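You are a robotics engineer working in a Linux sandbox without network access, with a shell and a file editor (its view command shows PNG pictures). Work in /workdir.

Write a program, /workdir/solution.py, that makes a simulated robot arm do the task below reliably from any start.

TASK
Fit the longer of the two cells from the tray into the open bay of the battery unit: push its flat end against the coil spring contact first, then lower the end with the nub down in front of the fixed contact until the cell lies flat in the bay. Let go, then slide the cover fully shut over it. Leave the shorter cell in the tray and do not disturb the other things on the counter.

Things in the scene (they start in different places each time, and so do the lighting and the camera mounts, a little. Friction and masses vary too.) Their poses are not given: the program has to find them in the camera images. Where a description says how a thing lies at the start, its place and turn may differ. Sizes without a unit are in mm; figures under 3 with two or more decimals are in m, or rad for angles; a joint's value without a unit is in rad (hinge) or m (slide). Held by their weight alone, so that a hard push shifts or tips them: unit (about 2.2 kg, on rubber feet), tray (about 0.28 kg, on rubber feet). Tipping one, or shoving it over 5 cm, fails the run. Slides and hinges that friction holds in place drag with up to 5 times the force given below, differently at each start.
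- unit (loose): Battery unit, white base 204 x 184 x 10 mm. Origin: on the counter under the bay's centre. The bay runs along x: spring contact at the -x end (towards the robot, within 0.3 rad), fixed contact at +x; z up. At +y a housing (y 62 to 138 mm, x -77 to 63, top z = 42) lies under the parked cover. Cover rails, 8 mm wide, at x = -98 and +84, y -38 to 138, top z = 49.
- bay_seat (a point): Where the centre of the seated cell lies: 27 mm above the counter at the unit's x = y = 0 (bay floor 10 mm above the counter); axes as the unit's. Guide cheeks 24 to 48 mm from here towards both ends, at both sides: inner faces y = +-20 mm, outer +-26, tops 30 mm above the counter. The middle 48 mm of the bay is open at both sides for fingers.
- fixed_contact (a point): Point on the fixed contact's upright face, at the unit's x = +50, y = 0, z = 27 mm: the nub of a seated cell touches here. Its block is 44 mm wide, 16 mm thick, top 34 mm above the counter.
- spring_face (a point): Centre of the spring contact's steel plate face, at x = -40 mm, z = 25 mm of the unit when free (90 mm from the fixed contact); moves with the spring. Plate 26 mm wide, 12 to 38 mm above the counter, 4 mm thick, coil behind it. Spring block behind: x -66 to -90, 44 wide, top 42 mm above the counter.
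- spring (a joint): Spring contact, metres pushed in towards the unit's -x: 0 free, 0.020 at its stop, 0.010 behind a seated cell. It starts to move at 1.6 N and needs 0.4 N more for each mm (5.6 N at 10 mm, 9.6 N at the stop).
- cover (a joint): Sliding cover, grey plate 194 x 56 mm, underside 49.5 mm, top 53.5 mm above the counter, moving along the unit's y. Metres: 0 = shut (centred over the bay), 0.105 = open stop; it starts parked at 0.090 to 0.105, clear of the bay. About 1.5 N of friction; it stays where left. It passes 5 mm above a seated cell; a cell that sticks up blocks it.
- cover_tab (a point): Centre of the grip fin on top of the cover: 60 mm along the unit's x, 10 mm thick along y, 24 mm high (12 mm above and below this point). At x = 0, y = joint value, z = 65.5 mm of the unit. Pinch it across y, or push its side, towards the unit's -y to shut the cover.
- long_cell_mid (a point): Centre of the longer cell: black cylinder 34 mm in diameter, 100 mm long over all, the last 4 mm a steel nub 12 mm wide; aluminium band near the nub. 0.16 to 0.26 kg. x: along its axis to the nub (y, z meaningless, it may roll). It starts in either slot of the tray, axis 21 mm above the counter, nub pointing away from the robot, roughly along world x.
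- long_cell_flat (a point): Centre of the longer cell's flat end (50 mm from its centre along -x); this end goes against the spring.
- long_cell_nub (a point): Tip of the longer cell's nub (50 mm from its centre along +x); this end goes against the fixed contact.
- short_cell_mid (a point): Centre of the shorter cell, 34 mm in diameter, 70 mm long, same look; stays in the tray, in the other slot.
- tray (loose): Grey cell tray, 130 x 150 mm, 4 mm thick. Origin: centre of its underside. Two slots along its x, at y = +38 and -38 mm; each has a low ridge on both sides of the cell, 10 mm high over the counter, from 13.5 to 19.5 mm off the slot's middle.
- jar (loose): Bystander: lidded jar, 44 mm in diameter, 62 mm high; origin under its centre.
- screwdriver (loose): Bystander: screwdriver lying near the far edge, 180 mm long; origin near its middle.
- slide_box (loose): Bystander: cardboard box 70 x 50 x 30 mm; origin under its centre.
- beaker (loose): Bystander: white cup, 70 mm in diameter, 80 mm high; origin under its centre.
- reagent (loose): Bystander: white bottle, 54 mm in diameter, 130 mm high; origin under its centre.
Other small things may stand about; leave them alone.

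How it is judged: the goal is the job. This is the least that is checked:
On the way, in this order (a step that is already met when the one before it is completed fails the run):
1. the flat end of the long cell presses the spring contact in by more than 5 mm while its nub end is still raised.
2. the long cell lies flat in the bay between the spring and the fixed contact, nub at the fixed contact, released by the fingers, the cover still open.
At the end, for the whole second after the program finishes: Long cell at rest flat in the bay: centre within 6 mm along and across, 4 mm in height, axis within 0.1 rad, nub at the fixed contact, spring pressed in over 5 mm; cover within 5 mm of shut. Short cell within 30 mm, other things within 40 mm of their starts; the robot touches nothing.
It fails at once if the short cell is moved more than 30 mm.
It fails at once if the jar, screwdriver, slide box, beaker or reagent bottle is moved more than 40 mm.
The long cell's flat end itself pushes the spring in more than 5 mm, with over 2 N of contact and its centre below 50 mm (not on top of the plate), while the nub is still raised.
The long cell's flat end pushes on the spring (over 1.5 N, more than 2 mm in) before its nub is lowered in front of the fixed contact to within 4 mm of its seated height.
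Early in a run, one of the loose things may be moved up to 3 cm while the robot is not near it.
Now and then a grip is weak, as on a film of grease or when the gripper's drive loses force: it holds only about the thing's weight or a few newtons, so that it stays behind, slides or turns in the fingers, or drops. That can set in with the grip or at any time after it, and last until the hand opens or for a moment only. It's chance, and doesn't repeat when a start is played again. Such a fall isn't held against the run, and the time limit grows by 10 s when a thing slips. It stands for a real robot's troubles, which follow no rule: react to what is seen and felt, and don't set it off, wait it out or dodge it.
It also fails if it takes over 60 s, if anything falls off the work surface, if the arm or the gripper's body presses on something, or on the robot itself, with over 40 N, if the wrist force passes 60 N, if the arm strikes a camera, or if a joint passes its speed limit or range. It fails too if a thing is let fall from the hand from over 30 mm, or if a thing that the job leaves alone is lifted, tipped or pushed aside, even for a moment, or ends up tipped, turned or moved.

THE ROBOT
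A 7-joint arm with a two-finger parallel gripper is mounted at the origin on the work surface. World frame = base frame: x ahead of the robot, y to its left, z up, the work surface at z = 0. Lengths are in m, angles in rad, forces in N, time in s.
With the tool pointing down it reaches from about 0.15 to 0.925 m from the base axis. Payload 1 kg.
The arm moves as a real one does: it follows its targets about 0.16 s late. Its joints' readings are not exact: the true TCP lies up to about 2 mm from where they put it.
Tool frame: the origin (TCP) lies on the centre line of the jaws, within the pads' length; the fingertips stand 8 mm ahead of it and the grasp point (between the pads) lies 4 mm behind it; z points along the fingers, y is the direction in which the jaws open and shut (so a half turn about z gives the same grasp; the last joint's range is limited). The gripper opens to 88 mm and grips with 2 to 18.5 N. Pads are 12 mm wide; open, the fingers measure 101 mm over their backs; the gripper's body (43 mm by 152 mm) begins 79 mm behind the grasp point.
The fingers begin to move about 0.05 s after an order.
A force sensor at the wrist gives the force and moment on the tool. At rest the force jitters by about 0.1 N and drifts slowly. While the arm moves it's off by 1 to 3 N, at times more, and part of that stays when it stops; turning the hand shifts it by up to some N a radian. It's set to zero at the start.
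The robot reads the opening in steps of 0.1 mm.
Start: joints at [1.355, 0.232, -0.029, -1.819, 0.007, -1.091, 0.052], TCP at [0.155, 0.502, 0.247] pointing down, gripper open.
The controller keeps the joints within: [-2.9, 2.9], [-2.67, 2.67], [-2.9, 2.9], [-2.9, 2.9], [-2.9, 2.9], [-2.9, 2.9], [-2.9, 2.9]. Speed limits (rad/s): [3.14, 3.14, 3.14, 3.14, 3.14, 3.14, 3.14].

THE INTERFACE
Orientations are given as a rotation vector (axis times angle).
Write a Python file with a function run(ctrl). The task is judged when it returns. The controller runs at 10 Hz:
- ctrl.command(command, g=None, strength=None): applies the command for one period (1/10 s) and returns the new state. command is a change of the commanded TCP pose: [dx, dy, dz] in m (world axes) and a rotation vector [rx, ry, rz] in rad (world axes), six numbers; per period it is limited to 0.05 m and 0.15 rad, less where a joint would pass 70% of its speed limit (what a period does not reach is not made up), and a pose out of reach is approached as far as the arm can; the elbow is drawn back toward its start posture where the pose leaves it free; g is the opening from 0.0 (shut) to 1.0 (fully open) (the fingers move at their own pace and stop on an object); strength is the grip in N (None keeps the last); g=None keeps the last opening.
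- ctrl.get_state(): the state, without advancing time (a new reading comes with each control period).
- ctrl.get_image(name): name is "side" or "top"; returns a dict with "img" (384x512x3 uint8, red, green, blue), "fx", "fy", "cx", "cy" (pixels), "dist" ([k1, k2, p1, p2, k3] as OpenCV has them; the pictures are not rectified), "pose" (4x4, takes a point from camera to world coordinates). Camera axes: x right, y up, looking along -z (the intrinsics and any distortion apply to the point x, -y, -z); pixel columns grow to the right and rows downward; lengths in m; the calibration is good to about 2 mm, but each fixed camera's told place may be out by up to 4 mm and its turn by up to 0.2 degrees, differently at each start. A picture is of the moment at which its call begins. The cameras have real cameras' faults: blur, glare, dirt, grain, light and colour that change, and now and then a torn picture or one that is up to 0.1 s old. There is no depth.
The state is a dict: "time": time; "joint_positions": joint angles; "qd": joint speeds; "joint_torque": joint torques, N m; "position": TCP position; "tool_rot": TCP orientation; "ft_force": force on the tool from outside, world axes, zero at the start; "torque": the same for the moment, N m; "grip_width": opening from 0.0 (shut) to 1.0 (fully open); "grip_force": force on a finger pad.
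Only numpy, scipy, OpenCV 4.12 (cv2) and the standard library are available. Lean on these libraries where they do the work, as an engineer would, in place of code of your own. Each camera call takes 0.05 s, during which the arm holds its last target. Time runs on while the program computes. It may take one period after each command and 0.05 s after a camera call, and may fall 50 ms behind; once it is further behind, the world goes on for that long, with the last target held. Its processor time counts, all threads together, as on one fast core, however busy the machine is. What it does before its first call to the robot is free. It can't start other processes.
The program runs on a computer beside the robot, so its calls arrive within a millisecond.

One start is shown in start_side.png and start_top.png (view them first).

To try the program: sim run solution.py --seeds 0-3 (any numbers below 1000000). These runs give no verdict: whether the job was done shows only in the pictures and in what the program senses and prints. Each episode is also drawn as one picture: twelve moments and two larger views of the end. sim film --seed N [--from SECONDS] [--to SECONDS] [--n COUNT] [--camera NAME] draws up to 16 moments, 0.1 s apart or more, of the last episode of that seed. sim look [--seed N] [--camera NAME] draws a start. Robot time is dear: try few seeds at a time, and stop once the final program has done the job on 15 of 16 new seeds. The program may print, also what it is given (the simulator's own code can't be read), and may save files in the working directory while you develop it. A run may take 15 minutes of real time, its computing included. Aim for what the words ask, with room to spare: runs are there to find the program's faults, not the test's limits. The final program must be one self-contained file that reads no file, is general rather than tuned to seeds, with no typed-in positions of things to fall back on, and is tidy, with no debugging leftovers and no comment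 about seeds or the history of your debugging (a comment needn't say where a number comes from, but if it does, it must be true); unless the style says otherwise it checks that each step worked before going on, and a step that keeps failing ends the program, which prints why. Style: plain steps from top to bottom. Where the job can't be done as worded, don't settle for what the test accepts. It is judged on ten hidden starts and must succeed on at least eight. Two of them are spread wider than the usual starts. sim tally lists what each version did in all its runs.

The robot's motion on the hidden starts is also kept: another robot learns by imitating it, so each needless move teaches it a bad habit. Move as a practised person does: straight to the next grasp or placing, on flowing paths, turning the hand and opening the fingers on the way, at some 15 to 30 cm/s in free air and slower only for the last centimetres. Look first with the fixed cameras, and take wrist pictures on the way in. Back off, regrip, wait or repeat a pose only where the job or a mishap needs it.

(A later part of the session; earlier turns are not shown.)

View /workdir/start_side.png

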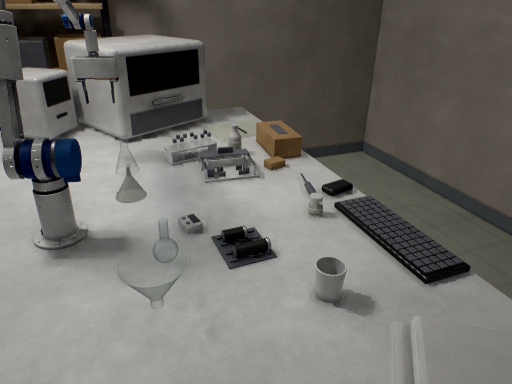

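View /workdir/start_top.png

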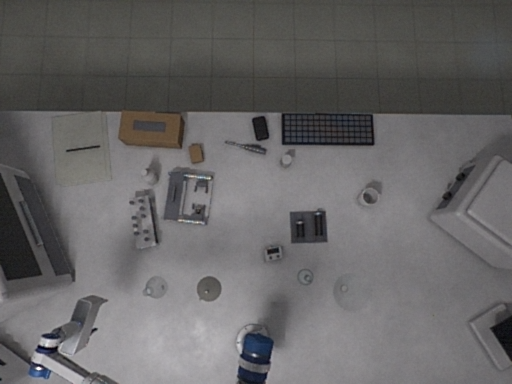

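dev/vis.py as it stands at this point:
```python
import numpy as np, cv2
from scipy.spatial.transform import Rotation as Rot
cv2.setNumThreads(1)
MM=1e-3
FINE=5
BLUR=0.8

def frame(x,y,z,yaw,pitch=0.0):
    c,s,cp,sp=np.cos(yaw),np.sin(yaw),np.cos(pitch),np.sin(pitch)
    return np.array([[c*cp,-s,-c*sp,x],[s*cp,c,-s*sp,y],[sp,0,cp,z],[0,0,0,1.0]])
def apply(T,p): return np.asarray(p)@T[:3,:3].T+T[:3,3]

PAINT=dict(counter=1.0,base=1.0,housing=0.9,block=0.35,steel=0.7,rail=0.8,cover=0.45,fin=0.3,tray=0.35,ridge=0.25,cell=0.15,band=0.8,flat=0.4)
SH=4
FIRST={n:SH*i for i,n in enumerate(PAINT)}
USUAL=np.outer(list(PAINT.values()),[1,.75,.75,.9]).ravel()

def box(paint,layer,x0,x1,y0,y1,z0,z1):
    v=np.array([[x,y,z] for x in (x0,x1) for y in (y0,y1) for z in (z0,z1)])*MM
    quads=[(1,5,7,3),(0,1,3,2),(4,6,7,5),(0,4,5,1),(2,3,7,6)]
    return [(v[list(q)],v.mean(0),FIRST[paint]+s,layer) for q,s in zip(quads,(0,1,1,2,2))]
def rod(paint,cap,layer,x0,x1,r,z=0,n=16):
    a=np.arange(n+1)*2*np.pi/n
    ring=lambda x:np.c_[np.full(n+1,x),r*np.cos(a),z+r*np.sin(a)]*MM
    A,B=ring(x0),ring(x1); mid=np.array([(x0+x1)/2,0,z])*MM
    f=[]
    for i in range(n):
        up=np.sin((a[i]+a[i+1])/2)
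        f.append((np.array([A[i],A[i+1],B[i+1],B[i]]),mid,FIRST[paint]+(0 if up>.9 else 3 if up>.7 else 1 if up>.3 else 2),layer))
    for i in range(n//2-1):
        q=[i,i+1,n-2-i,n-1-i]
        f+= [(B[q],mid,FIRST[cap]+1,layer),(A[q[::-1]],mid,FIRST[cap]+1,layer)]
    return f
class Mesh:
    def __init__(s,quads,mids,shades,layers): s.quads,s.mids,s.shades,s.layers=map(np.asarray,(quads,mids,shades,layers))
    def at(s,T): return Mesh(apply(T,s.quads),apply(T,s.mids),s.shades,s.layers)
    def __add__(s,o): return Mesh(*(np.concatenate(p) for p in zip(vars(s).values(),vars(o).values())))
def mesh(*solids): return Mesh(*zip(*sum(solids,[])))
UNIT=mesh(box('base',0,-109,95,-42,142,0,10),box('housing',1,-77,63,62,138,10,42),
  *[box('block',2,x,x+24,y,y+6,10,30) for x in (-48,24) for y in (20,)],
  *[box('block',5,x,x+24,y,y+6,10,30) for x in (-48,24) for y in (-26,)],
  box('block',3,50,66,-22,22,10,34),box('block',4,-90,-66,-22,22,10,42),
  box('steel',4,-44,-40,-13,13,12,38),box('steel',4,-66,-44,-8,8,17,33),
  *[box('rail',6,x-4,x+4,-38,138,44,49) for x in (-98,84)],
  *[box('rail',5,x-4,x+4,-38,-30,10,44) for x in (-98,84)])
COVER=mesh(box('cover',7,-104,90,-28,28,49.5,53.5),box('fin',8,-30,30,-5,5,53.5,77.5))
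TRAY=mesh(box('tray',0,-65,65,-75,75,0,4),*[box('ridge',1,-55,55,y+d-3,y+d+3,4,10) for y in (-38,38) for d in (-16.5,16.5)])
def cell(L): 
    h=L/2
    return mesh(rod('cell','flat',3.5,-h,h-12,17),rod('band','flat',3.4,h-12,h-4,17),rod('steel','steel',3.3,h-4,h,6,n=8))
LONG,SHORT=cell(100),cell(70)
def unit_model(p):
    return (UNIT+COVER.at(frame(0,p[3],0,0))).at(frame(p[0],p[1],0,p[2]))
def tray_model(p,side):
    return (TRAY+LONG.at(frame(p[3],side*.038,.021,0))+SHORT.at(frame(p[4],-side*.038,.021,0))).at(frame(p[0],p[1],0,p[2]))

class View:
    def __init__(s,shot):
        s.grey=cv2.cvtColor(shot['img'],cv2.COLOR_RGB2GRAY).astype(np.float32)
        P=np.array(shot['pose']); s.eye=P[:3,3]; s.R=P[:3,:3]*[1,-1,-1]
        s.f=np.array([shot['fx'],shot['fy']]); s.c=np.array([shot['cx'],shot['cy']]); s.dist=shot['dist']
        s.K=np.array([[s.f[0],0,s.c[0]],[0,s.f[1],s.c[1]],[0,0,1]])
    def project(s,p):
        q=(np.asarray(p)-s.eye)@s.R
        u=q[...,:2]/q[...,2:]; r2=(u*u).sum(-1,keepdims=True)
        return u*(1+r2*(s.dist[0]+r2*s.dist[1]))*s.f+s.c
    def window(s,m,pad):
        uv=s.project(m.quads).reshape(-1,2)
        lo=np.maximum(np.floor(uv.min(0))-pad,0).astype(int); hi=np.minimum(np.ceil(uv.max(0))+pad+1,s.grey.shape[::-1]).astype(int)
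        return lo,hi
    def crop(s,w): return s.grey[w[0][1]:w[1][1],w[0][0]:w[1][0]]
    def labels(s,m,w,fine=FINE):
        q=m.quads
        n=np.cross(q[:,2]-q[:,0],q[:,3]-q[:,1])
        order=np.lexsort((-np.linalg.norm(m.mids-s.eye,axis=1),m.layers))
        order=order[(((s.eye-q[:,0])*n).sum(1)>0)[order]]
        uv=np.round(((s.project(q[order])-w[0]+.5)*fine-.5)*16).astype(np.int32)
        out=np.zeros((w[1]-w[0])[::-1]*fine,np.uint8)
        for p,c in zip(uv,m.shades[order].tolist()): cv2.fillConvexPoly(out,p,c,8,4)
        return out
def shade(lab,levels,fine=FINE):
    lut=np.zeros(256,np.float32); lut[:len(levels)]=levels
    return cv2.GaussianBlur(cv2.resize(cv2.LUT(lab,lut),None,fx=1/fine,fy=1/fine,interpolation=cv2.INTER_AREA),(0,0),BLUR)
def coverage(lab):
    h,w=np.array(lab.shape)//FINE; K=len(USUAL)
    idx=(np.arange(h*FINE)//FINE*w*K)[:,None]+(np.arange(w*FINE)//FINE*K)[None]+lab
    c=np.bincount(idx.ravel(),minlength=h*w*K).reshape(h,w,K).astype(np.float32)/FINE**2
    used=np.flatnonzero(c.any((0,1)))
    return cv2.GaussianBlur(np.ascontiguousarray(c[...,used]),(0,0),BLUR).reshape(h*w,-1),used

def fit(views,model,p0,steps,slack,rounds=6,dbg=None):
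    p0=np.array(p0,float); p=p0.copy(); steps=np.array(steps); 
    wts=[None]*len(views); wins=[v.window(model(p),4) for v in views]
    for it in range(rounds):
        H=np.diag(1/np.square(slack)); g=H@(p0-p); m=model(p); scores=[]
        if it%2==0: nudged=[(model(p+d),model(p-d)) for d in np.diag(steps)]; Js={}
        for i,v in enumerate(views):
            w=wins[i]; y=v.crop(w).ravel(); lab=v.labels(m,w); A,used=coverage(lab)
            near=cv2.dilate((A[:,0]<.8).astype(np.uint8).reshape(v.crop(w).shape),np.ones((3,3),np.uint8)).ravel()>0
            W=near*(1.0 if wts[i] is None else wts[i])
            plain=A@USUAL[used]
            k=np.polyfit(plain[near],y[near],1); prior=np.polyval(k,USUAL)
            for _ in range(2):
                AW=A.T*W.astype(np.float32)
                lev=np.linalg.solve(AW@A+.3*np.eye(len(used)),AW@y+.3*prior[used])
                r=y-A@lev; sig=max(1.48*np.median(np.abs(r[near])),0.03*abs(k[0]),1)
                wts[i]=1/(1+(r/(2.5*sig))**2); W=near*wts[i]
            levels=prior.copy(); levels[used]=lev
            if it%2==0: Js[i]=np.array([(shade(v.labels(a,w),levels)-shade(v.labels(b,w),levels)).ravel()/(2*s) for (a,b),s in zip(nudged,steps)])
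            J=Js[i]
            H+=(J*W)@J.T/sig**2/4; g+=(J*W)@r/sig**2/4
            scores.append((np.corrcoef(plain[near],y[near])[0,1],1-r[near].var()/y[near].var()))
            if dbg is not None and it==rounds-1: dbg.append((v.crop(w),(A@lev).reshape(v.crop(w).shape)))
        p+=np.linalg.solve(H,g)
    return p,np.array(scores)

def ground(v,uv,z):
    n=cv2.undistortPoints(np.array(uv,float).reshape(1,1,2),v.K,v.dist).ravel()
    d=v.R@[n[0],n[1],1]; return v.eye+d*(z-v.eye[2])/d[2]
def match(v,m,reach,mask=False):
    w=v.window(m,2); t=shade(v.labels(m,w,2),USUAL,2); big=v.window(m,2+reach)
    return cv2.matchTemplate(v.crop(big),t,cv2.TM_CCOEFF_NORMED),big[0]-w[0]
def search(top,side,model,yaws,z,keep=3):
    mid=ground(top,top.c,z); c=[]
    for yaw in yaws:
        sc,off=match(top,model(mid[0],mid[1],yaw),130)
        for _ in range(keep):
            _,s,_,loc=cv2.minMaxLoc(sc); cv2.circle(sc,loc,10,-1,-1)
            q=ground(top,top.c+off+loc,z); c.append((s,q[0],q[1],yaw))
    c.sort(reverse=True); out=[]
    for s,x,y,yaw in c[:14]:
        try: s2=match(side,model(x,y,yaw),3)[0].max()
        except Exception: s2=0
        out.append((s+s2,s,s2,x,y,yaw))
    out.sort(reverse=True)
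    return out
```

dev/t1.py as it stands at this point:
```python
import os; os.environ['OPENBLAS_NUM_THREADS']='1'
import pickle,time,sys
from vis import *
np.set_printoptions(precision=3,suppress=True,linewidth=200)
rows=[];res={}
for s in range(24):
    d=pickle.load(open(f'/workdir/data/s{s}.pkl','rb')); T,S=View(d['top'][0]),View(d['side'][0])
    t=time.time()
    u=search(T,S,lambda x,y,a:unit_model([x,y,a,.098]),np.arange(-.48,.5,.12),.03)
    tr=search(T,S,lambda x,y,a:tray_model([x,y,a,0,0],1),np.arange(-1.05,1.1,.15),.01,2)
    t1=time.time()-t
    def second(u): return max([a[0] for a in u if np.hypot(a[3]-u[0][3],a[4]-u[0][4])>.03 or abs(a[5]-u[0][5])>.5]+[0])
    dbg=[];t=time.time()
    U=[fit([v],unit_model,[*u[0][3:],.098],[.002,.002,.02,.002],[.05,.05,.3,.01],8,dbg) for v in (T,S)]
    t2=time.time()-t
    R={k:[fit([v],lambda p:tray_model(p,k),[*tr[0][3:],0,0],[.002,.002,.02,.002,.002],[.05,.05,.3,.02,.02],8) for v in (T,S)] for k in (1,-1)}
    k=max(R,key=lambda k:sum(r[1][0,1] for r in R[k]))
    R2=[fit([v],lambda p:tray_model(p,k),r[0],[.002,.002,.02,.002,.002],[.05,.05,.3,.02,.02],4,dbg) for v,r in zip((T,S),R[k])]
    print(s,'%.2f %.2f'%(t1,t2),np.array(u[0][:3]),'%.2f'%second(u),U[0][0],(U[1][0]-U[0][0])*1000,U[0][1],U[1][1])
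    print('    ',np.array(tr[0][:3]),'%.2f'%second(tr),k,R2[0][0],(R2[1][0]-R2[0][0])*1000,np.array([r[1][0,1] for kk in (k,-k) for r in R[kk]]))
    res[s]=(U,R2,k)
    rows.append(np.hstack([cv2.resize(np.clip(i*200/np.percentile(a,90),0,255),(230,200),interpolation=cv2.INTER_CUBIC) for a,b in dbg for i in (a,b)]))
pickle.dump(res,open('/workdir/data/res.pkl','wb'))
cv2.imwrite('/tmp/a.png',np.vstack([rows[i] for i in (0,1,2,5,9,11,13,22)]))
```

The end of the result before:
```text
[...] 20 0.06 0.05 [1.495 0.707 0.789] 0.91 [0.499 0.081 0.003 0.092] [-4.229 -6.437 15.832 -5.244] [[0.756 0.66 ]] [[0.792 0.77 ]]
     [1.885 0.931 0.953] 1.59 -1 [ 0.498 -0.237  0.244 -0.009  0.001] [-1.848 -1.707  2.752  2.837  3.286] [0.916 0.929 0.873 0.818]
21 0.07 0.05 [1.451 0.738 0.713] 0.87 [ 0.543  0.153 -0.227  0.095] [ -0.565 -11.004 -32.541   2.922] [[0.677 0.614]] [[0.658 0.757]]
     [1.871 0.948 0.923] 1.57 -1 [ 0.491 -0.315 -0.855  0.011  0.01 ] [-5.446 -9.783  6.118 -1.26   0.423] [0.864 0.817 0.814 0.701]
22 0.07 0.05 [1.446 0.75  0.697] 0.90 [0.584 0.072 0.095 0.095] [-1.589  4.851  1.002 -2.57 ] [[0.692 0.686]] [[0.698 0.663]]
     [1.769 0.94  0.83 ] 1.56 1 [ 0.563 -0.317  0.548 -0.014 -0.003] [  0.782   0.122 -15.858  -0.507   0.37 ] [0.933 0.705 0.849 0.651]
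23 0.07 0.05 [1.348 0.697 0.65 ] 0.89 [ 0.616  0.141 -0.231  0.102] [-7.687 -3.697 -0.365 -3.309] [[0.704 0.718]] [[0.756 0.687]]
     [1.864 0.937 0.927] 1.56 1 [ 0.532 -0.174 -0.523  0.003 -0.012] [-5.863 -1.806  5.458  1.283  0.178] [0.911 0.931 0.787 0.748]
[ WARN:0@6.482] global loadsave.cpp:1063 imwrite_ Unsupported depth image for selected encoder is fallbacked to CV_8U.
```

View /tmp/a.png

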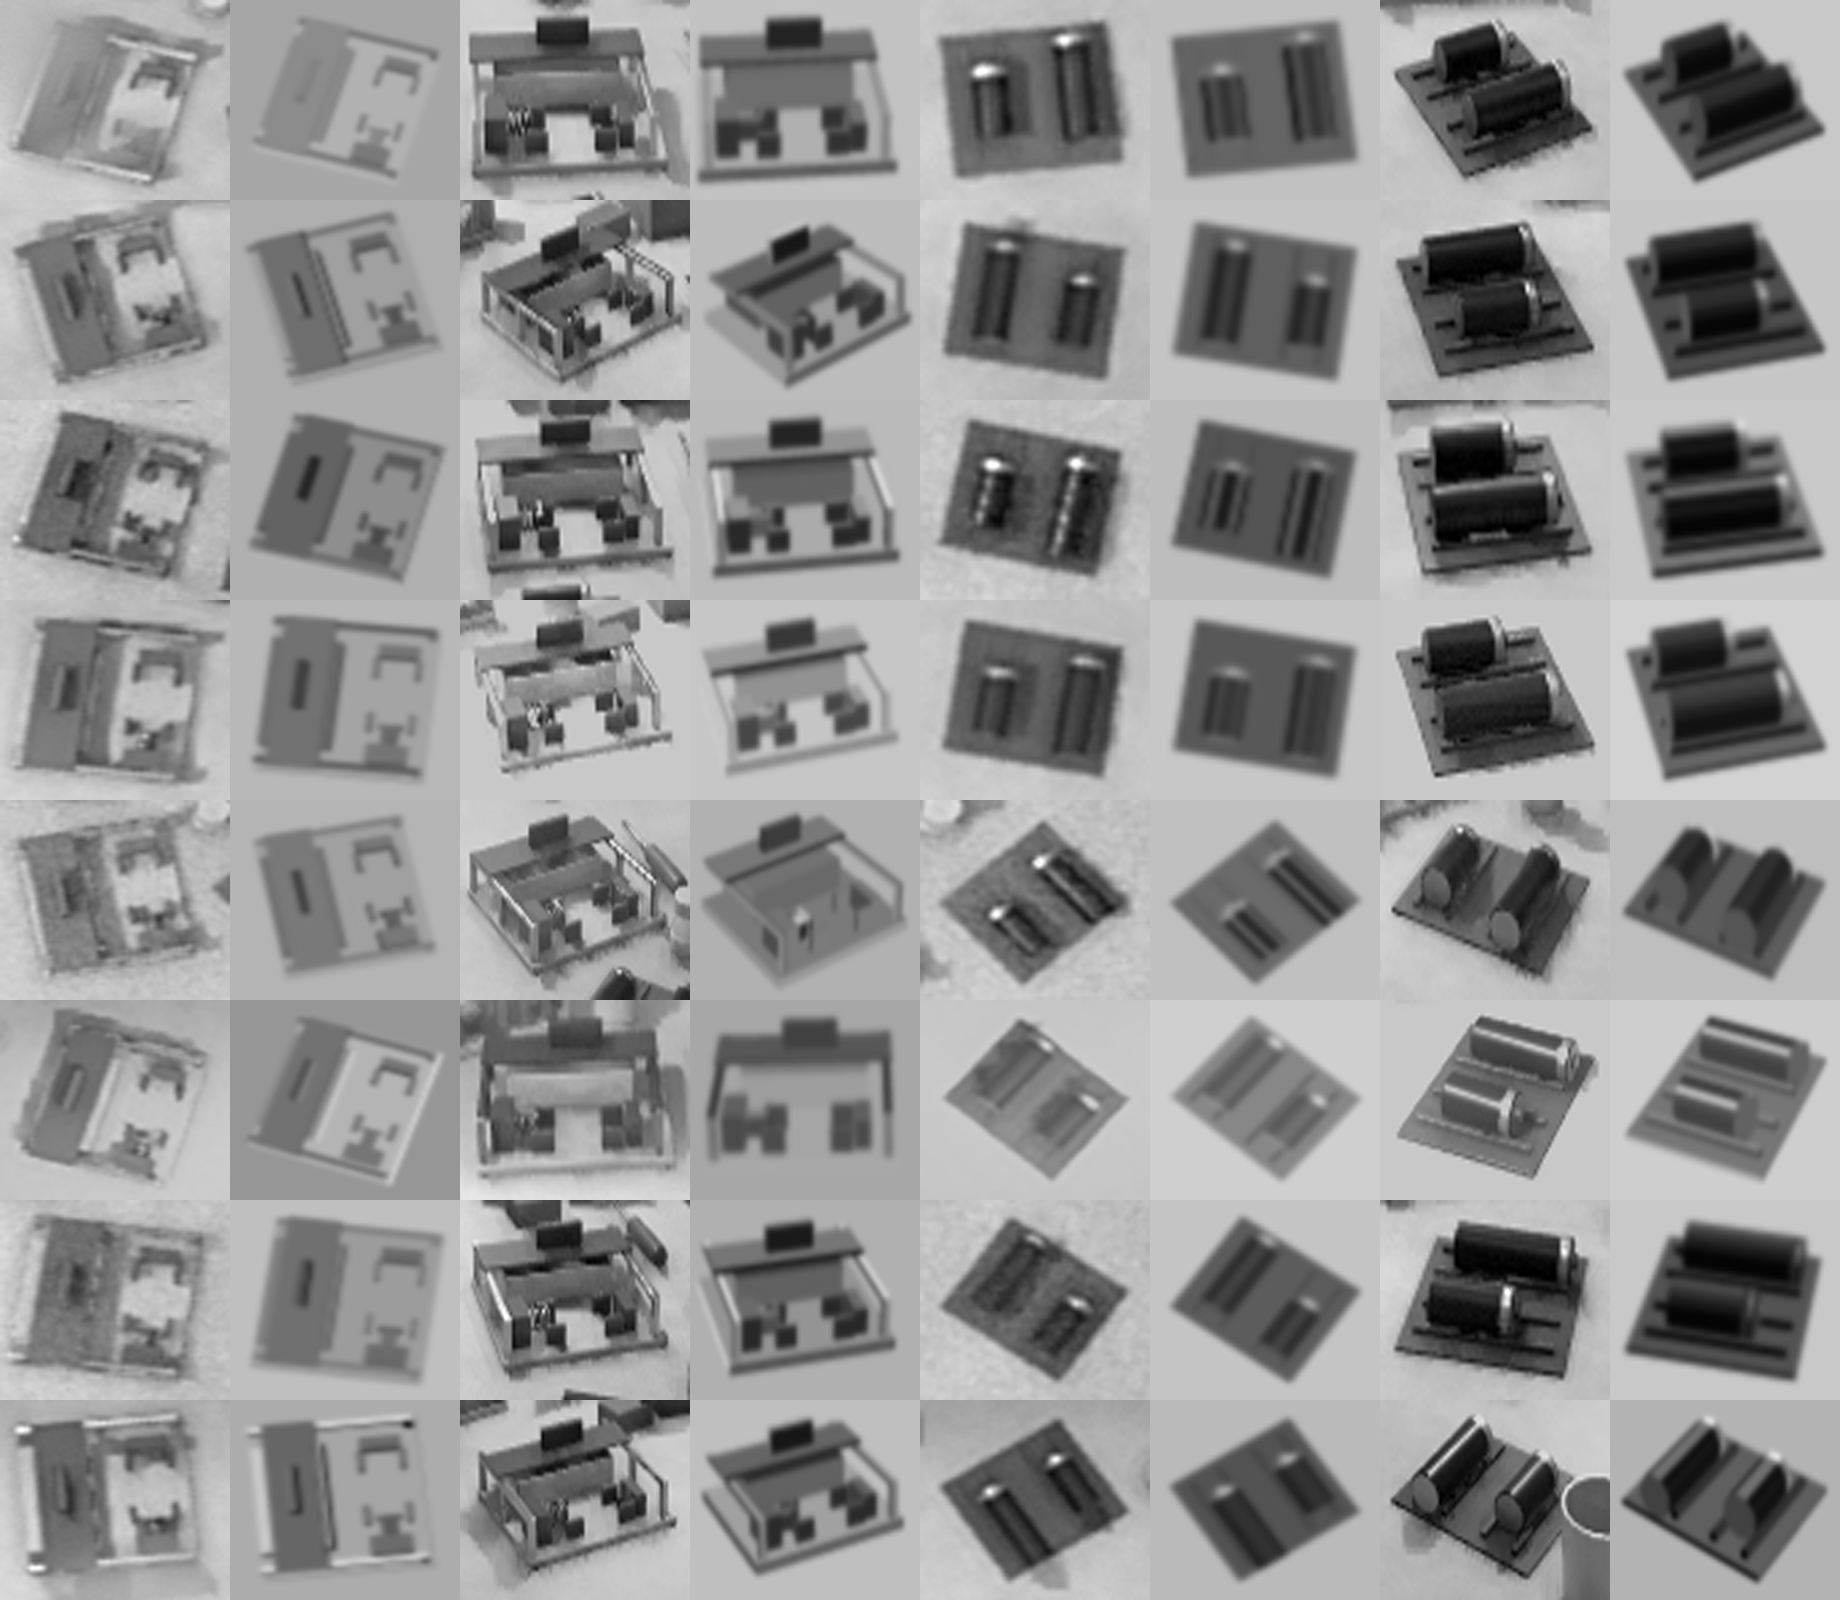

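```bash
cd /workdir/dev; cat > t2.py <<'E'
import pickle
from vis import *
res=pickle.load(open('../data/res.pkl','rb'))
def rect(v,T,pts):
    uv=v.project(apply(T,pts)).astype(np.float32)
    i=cv2.remap(v.grey,uv[...,0],uv[...,1],cv2.INTER_CUBIC); return i/np.percentile(i,90)
def plane(xs,ys,z): X,Y=np.meshgrid(xs,ys); return np.dstack([X,Y,0*X+z])*MM
def vplane(xs,zs,y): X,Z=np.meshgrid(xs,zs); return np.dstack([X,0*X+y,Z])*MM
xs=np.arange(-130,130,1/3); 
A=B=C=D=E=F=0;n=0;n2=0
for s in range(24):
    d=pickle.load(open(f'/workdir/data/s{s}.pkl','rb')); T,S=View(d['top'][0]),View(d['side'][0])
    U,R,k=res[s]; p=U[0][0]
    A=A+rect(T,frame(p[0],p[1],0,p[2]),plane(xs,np.arange(160,-60,-1/3),35))/24
    p=R[0][0]
    C=C+rect(T,frame(p[0],p[1],0,p[2])@frame(p[3],k*.038,0,0),plane(xs,np.arange(50,-50,-1/3),30))/24
    p=U[1][0]
    if p[2]<-.2: B=B+rect(S,frame(p[0],p[1],0,p[2]),vplane(xs,np.arange(160,-60,-1/3),-20));n+=1
    p=R[1][0]
    if -.65<p[2]<-.09: D=D+rect(S,frame(p[0],p[1],0,p[2])@frame(p[3],k*.038,0.021,0),vplane(xs,np.arange(50,-50,-1/3),-10));n2+=1
def grid(i,y0):
    i=cv2.cvtColor(np.clip(i*220,0,255).astype(np.uint8),cv2.COLOR_GRAY2BGR)
    for x in range(-120,130,10):
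        for y in range(y0,-70,-10): cv2.circle(i,((x+130)*3,(y0-y)*3),2 if x%50==0 and y%50==0 else 0,(0,0,255),-1)
    return i
cv2.imwrite('/tmp/a.png',np.vstack([np.hstack([grid(A,160),grid(B/n,160)]),np.hstack([grid(C,50),grid(D/n2,50)])]))
E
python3 t2.py
```

View /tmp/a.png

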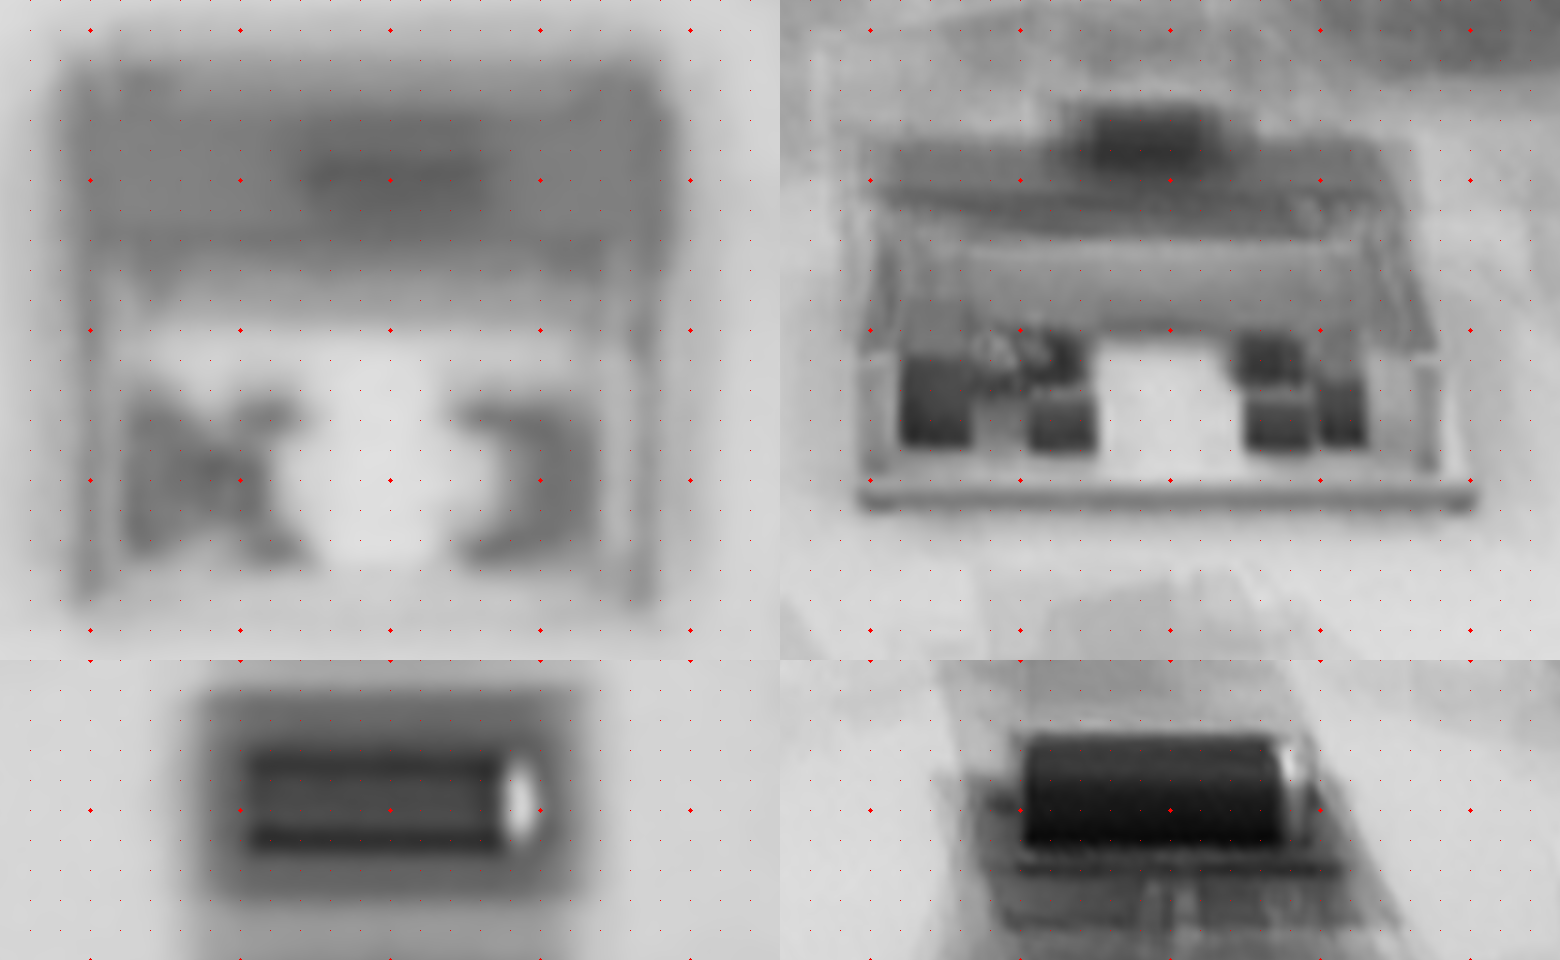

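```bash
cd /workdir/dev; python3 - <<'E'
t=open('vis.py').read()
t=t.replace("BLUR=0.8","BLUR=0.7\nWIDE=2.5;HP=0.8;ROB=3.0\ndef soften(a):\n    return cv2.GaussianBlur(a,(0,0),BLUR)\ndef edges(a):\n    return a-HP*cv2.blur(a,(int(WIDE*2),)*2)")
t=t.replace("return cv2.GaussianBlur(cv2.resize(cv2.LUT(lab,lut),None,fx=1/fine,fy=1/fine,interpolation=cv2.INTER_AREA),(0,0),BLUR)","return soften(cv2.resize(cv2.LUT(lab,lut),None,fx=1/fine,fy=1/fine,interpolation=cv2.INTER_AREA))")
t=t.replace("return cv2.GaussianBlur(np.ascontiguousarray(c[...,used]),(0,0),BLUR).reshape(h*w,-1),used","return edges(soften(np.ascontiguousarray(c[...,used]))).reshape(h*w,-1),used,cv2.dilate((c[...,0]<.7).astype(np.uint8),np.ones((5,5),np.uint8)).ravel()>0")
t=t.replace("y=v.crop(w).ravel(); lab=v.labels(m,w); A,used=coverage(lab)","y=edges(v.crop(w)).ravel(); lab=v.labels(m,w); A,used,near=coverage(lab)")
t=t.replace("            near=cv2.dilate((A[:,0]<.8).astype(np.uint8).reshape(v.crop(w).shape),np.ones((3,3),np.uint8)).ravel()>0\n","")
t=t.replace("[(shade(v.labels(a,w),levels)-shade(v.labels(b,w),levels)).ravel()","[edges(shade(v.labels(a,w),levels)-shade(v.labels(b,w),levels)).ravel()")
t=t.replace("prior=np.polyval(k,USUAL)","prior=k[0]*USUAL+k[1]/(1-HP)").replace("2.5*sig","ROB*sig").replace("+.3*np.eye(len(used)),AW@y+.3*prior","+.1*np.eye(len(used)),AW@y+.1*prior").replace("0.03*abs(k[0]),1)","0.02*abs(k[0]),.5)")
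t=t.replace("dbg.append((v.crop(w),","dbg.append((edges(v.crop(w)),")
t+='''
G=dict(bx=0,by=-46,bz=2,rz=44,py=-34,cx=-7,ridge=55,band=12,band2=4,coil=8,pw=4,trz=0)
def build(G):
    global UNIT,COVER,TRAY,LONG,SHORT
    g=type('g',(),G)
    UNIT=mesh(box('base',0,g.bx-102,g.bx+102,g.by,g.by+184,g.bz,10),box('housing',1,-77,63,62,138,10,42),
  *[box('block',2,x,x+24,y,y+6,10,30) for x in (-48,24) for y in (20,)],
  *[box('block',5,x,x+24,y,y+6,10,30) for x in (-48,24) for y in (-26,)],
  box('block',3,50,66,-22,22,10,34),box('block',4.2,-90,-66,-22,22,10,42),
  box('steel',4,-44,-40,-13,13,12,38),box('band',4.1,-66,-44,-g.coil,g.coil,25-g.coil,25+g.coil),
  *[box('rail',6,x-4,x+4,-38,138,g.rz,49) for x in (-98,84)],
  *[box('rail',5 if x<0 or y<0 else .5,x-g.pw,x+g.pw,y-g.pw,y+g.pw,10,g.rz) for x in (-98,84) for y in (g.py,50,100-g.py)])
    COVER=mesh(box('cover',7,g.cx-97,g.cx+97,-28,28,49.5,53.5),box('fin',8,-30,30,-5,5,53.5,77.5))
    TRAY=mesh(box('tray',0,-65,65,-75,75,g.trz,4),*[box('ridge',1,-g.ridge,g.ridge,y+d-3,y+d+3,4,10) for y in (-38,38) for d in (-16.5,16.5)])
    def cell(L):
        h=L/2
        return mesh(rod('cell','flat',3.5,-h,h-g.band,17),rod('band','flat',3.5,h-g.band,h-g.band2,17),rod('steel','steel',3.5,h-4,h,6,n=8))
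    LONG,SHORT=cell(100),cell(70)
build(G)
def nudge(v,model,p,reach=4):
    m=model(p); w=v.window(m,2); big=v.window(m,2+reach)
    sc=cv2.matchTemplate(edges(v.crop(big)),edges(shade(v.labels(m,w,3),USUAL,3)),cv2.TM_CCOEFF_NORMED)
    q=ground(v,v.project([p[0],p[1],.02])+big[0]-w[0]+cv2.minMaxLoc(sc)[3],.02)
    return np.r_[q[:2],p[2:]]
'''
open('vis.py','w').write(t)
E
cat > t3.py <<'E'
import os; os.environ['OPENBLAS_NUM_THREADS']='1'
import pickle,time,sys,vis
from vis import *
from multiprocessing import Pool
np.set_printoptions(precision=3,suppress=True,linewidth=200)
res=pickle.load(open('../data/res.pkl','rb'))
D=[pickle.load(open(f'/workdir/data/s{s}.pkl','rb')) for s in range(24)]
def one(a):
    s,cfg,G=a
    for k,v in cfg.items(): setattr(vis,k,v)
    build(G)
    d=D[s]; T,S=View(d['top'][0]),View(d['side'][0]); U,R,k=res[s]
    if cfg.get('LOG'):
        for v in (T,S): v.grey=100*np.log(v.grey+cfg['LOG'])
    tm=lambda p:tray_model(p,k)
    u=[fit([v],unit_model,nudge(v,unit_model,np.r_[U[0][0][:3],.098]),[.002,.002,.02,.002],[.05,.05,.3,.01],8) for v in (T,S)]
    r=[fit([v],tm,nudge(v,tm,R[0][0]),[.002,.002,.02,.002,.002],[.05,.05,.3,.02,.02],8) for v in (T,S)]
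    du=(u[1][0]-u[0][0])*1e3; dr=(r[1][0]-r[0][0])*1e3
    e=du[:2]-dr[:2]
    return np.r_[e@[.94,-.35],e@[.35,.94],du[2:],dr[2:4]],np.array([x[1][0,1] for x in u+r])
def ev(cfg,G,show=True):
    o=P.map(one,[(s,cfg,G) for s in range(24)]); e=np.array([a for a,b in o]); q=np.mean([b for a,b in o],0)
    if show: print(cfg,'mean',e.mean(0).round(1),'sd',e.std(0).round(1),q)
    return q
if __name__=='__main__':
  P=Pool(4)
  base=dict(HP=.8,WIDE=2.5,BLUR=.7,ROB=3,LOG=0); G=dict(vis.G)
  ev(base,G)
  for k,st in dict(bx=2,by=3,bz=1.5,rz=1.5,py=2,cx=2,ridge=2,band=1,band2=1,coil=2,pw=1,trz=1).items():
    vals=[G[k]+i*st for i in (-2,-1,0,1,2)]; q=np.array([ev(base,{**G,k:v},False) for v in vals])
    G[k]=vals[q.sum(1).argmax()]; print(k,vals,q[:,[0,2]].sum(1),q[:,[1,3]].sum(1))
  print(G)
  for c in [{},dict(HP=0),dict(HP=.6),dict(HP=.93),dict(WIDE=1.5),dict(WIDE=3.5),dict(BLUR=.4),dict(BLUR=.55),dict(BLUR=.85),dict(ROB=2),dict(ROB=6),dict(LOG=30)]: ev({**base,**c},G)
E
time python3 t3.py
```

```text
{'HP': 0.8, 'WIDE': 2.5, 'BLUR': 0.7, 'ROB': 3, 'LOG': 0} mean [-3.1 -0.1 -3.5 -1.   1.9  0.7] sd [4.5 4.3 6.1 2.4 5.5 1.3] [0.452 0.571 0.84  0.714]
bx [-4, -2, 0, 2, 4] [1.3   1.294 1.292 1.284 1.281] [1.286 1.288 1.285 1.278 1.273]
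by [-52, -49, -46, -43, -40] [1.287 1.289 1.3   1.299 1.283] [1.268 1.284 1.286 1.27  1.242]
bz [-1.0, 0.5, 2.0, 3.5, 5.0] [1.3   1.3   1.3   1.299 1.3  ] [1.273 1.282 1.286 1.282 1.272]
rz [41.0, 42.5, 44.0, 45.5, 47.0] [1.299 1.301 1.3   1.298 1.296] [1.284 1.286 1.286 1.285 1.283]
py [-38, -36, -34, -32, -30] [1.295 1.3   1.301 1.3   1.3  ] [1.274 1.281 1.286 1.288 1.288]
cx [-11, -9, -7, -5, -3] [1.279 1.28  1.3   1.302 1.291] [1.279 1.286 1.288 1.284 1.277]
ridge [51, 53, 55, 57, 59] [1.3 1.3 1.3 1.3 1.3] [1.282 1.287 1.288 1.285 1.279]
band [10, 11, 12, 13, 14] [1.293 1.298 1.3   1.299 1.293] [1.274 1.282 1.288 1.291 1.288]
band2 [2, 3, 4, 5, 6] [1.281 1.291 1.299 1.301 1.301] [1.274 1.283 1.291 1.296 1.299]
coil [4, 6, 8, 10, 12] [1.293 1.297 1.301 1.304 1.306] [1.294 1.297 1.299 1.298 1.298]
pw [2, 3, 4, 5, 6] [1.292 1.296 1.306 1.31  1.306] [1.291 1.298 1.298 1.292 1.277]
trz [-2, -1, 0, 1, 2] [1.306 1.306 1.306 1.306 1.306] [1.263 1.283 1.298 1.31  1.307]
{'bx': -4, 'by': -46, 'bz': 2.0, 'rz': 42.5, 'py': -32, 'cx': -7, 'ridge': 55, 'band': 13, 'band2': 6, 'coil': 12, 'pw': 4, 'trz': 1}
{'HP': 0.8, 'WIDE': 2.5, 'BLUR': 0.7, 'ROB': 3, 'LOG': 0} mean [-2.5 -0.1 -0.9 -0.7  1.4  0.3] sd [3.7 4.3 5.1 2.3 4.9 1.2] [0.465 0.573 0.841 0.737]
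{'HP': 0, 'WIDE': 2.5, 'BLUR': 0.7, 'ROB': 3, 'LOG': 0} mean [-3.6  1.8 -2.4 -2.6  0.6  1.2] sd [ 5.8  6.1 15.4  3.3  6.1  1.7] [0.671 0.739 0.919 0.914]
{'HP': 0.6, 'WIDE': 2.5, 'BLUR': 0.7, 'ROB': 3, 'LOG': 0} mean [-2.8  1.5 -3.3 -1.   1.6  0.5] sd [4.8 6.2 8.3 3.  5.6 1.2] [0.519 0.634 0.872 0.813]
{'HP': 0.93, 'WIDE': 2.5, 'BLUR': 0.7, 'ROB': 3, 'LOG': 0} mean [-2.2  0.1 -0.6 -0.7  1.7  0.2] sd [3.7 4.3 4.9 2.5 4.7 1.2] [0.45  0.538 0.815 0.668]
{'HP': 0.8, 'WIDE': 1.5, 'BLUR': 0.7, 'ROB': 3, 'LOG': 0} mean [-2.3  0.4 -1.1 -1.1  1.9  0.4] sd [3.7 4.2 5.9 2.1 4.4 1.2] [0.462 0.504 0.817 0.683]
{'HP': 0.8, 'WIDE': 3.5, 'BLUR': 0.7, 'ROB': 3, 'LOG': 0} mean [-2.9  0.  -1.3 -0.4  1.6  0.3] sd [4.3 4.8 5.8 2.9 5.2 1.3] [0.474 0.619 0.856 0.763]
{'HP': 0.8, 'WIDE': 2.5, 'BLUR': 0.4, 'ROB': 3, 'LOG': 0} mean [-1.9  1.   0.1 -1.1  2.3  0.7] sd [4.  4.2 5.6 2.3 4.8 0.9] [0.405 0.581 0.796 0.748]
{'HP': 0.8, 'WIDE': 2.5, 'BLUR': 0.55, 'ROB': 3, 'LOG': 0} mean [-2.5  0.4 -0.5 -1.   2.   0.4] sd [3.8 4.2 5.4 2.2 4.6 1.1] [0.442 0.586 0.835 0.753]
{'HP': 0.8, 'WIDE': 2.5, 'BLUR': 0.85, 'ROB': 3, 'LOG': 0} mean [-2.9 -0.3 -2.5 -0.8  0.9  0.1] sd [4.7 4.5 7.1 2.8 5.4 1.3] [0.452 0.551 0.825 0.71 ]
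{'HP': 0.8, 'WIDE': 2.5, 'BLUR': 0.7, 'ROB': 2, 'LOG': 0} mean [-2.4 -0.  -0.5 -0.9  1.1  0.4] sd [3.8 4.4 5.4 2.4 4.8 1.3] [0.458 0.569 0.828 0.731]
{'HP': 0.8, 'WIDE': 2.5, 'BLUR': 0.7, 'ROB': 6, 'LOG': 0} mean [-2.7 -0.1 -1.  -0.5  1.4  0.2] sd [3.6 4.1 5.1 2.3 5.5 1.1] [0.471 0.578 0.85  0.742]
{'HP': 0.8, 'WIDE': 2.5, 'BLUR': 0.7, 'ROB': 3, 'LOG': 30} mean [-2.7  0.5 -0.4 -1.   2.3  0.1] sd [3.9 4.3 5.2 2.4 5.9 1.3] [0.453 0.556 0.808 0.673]

real	1m7.468s
user	4m4.113s
sys	0m6.866s
```

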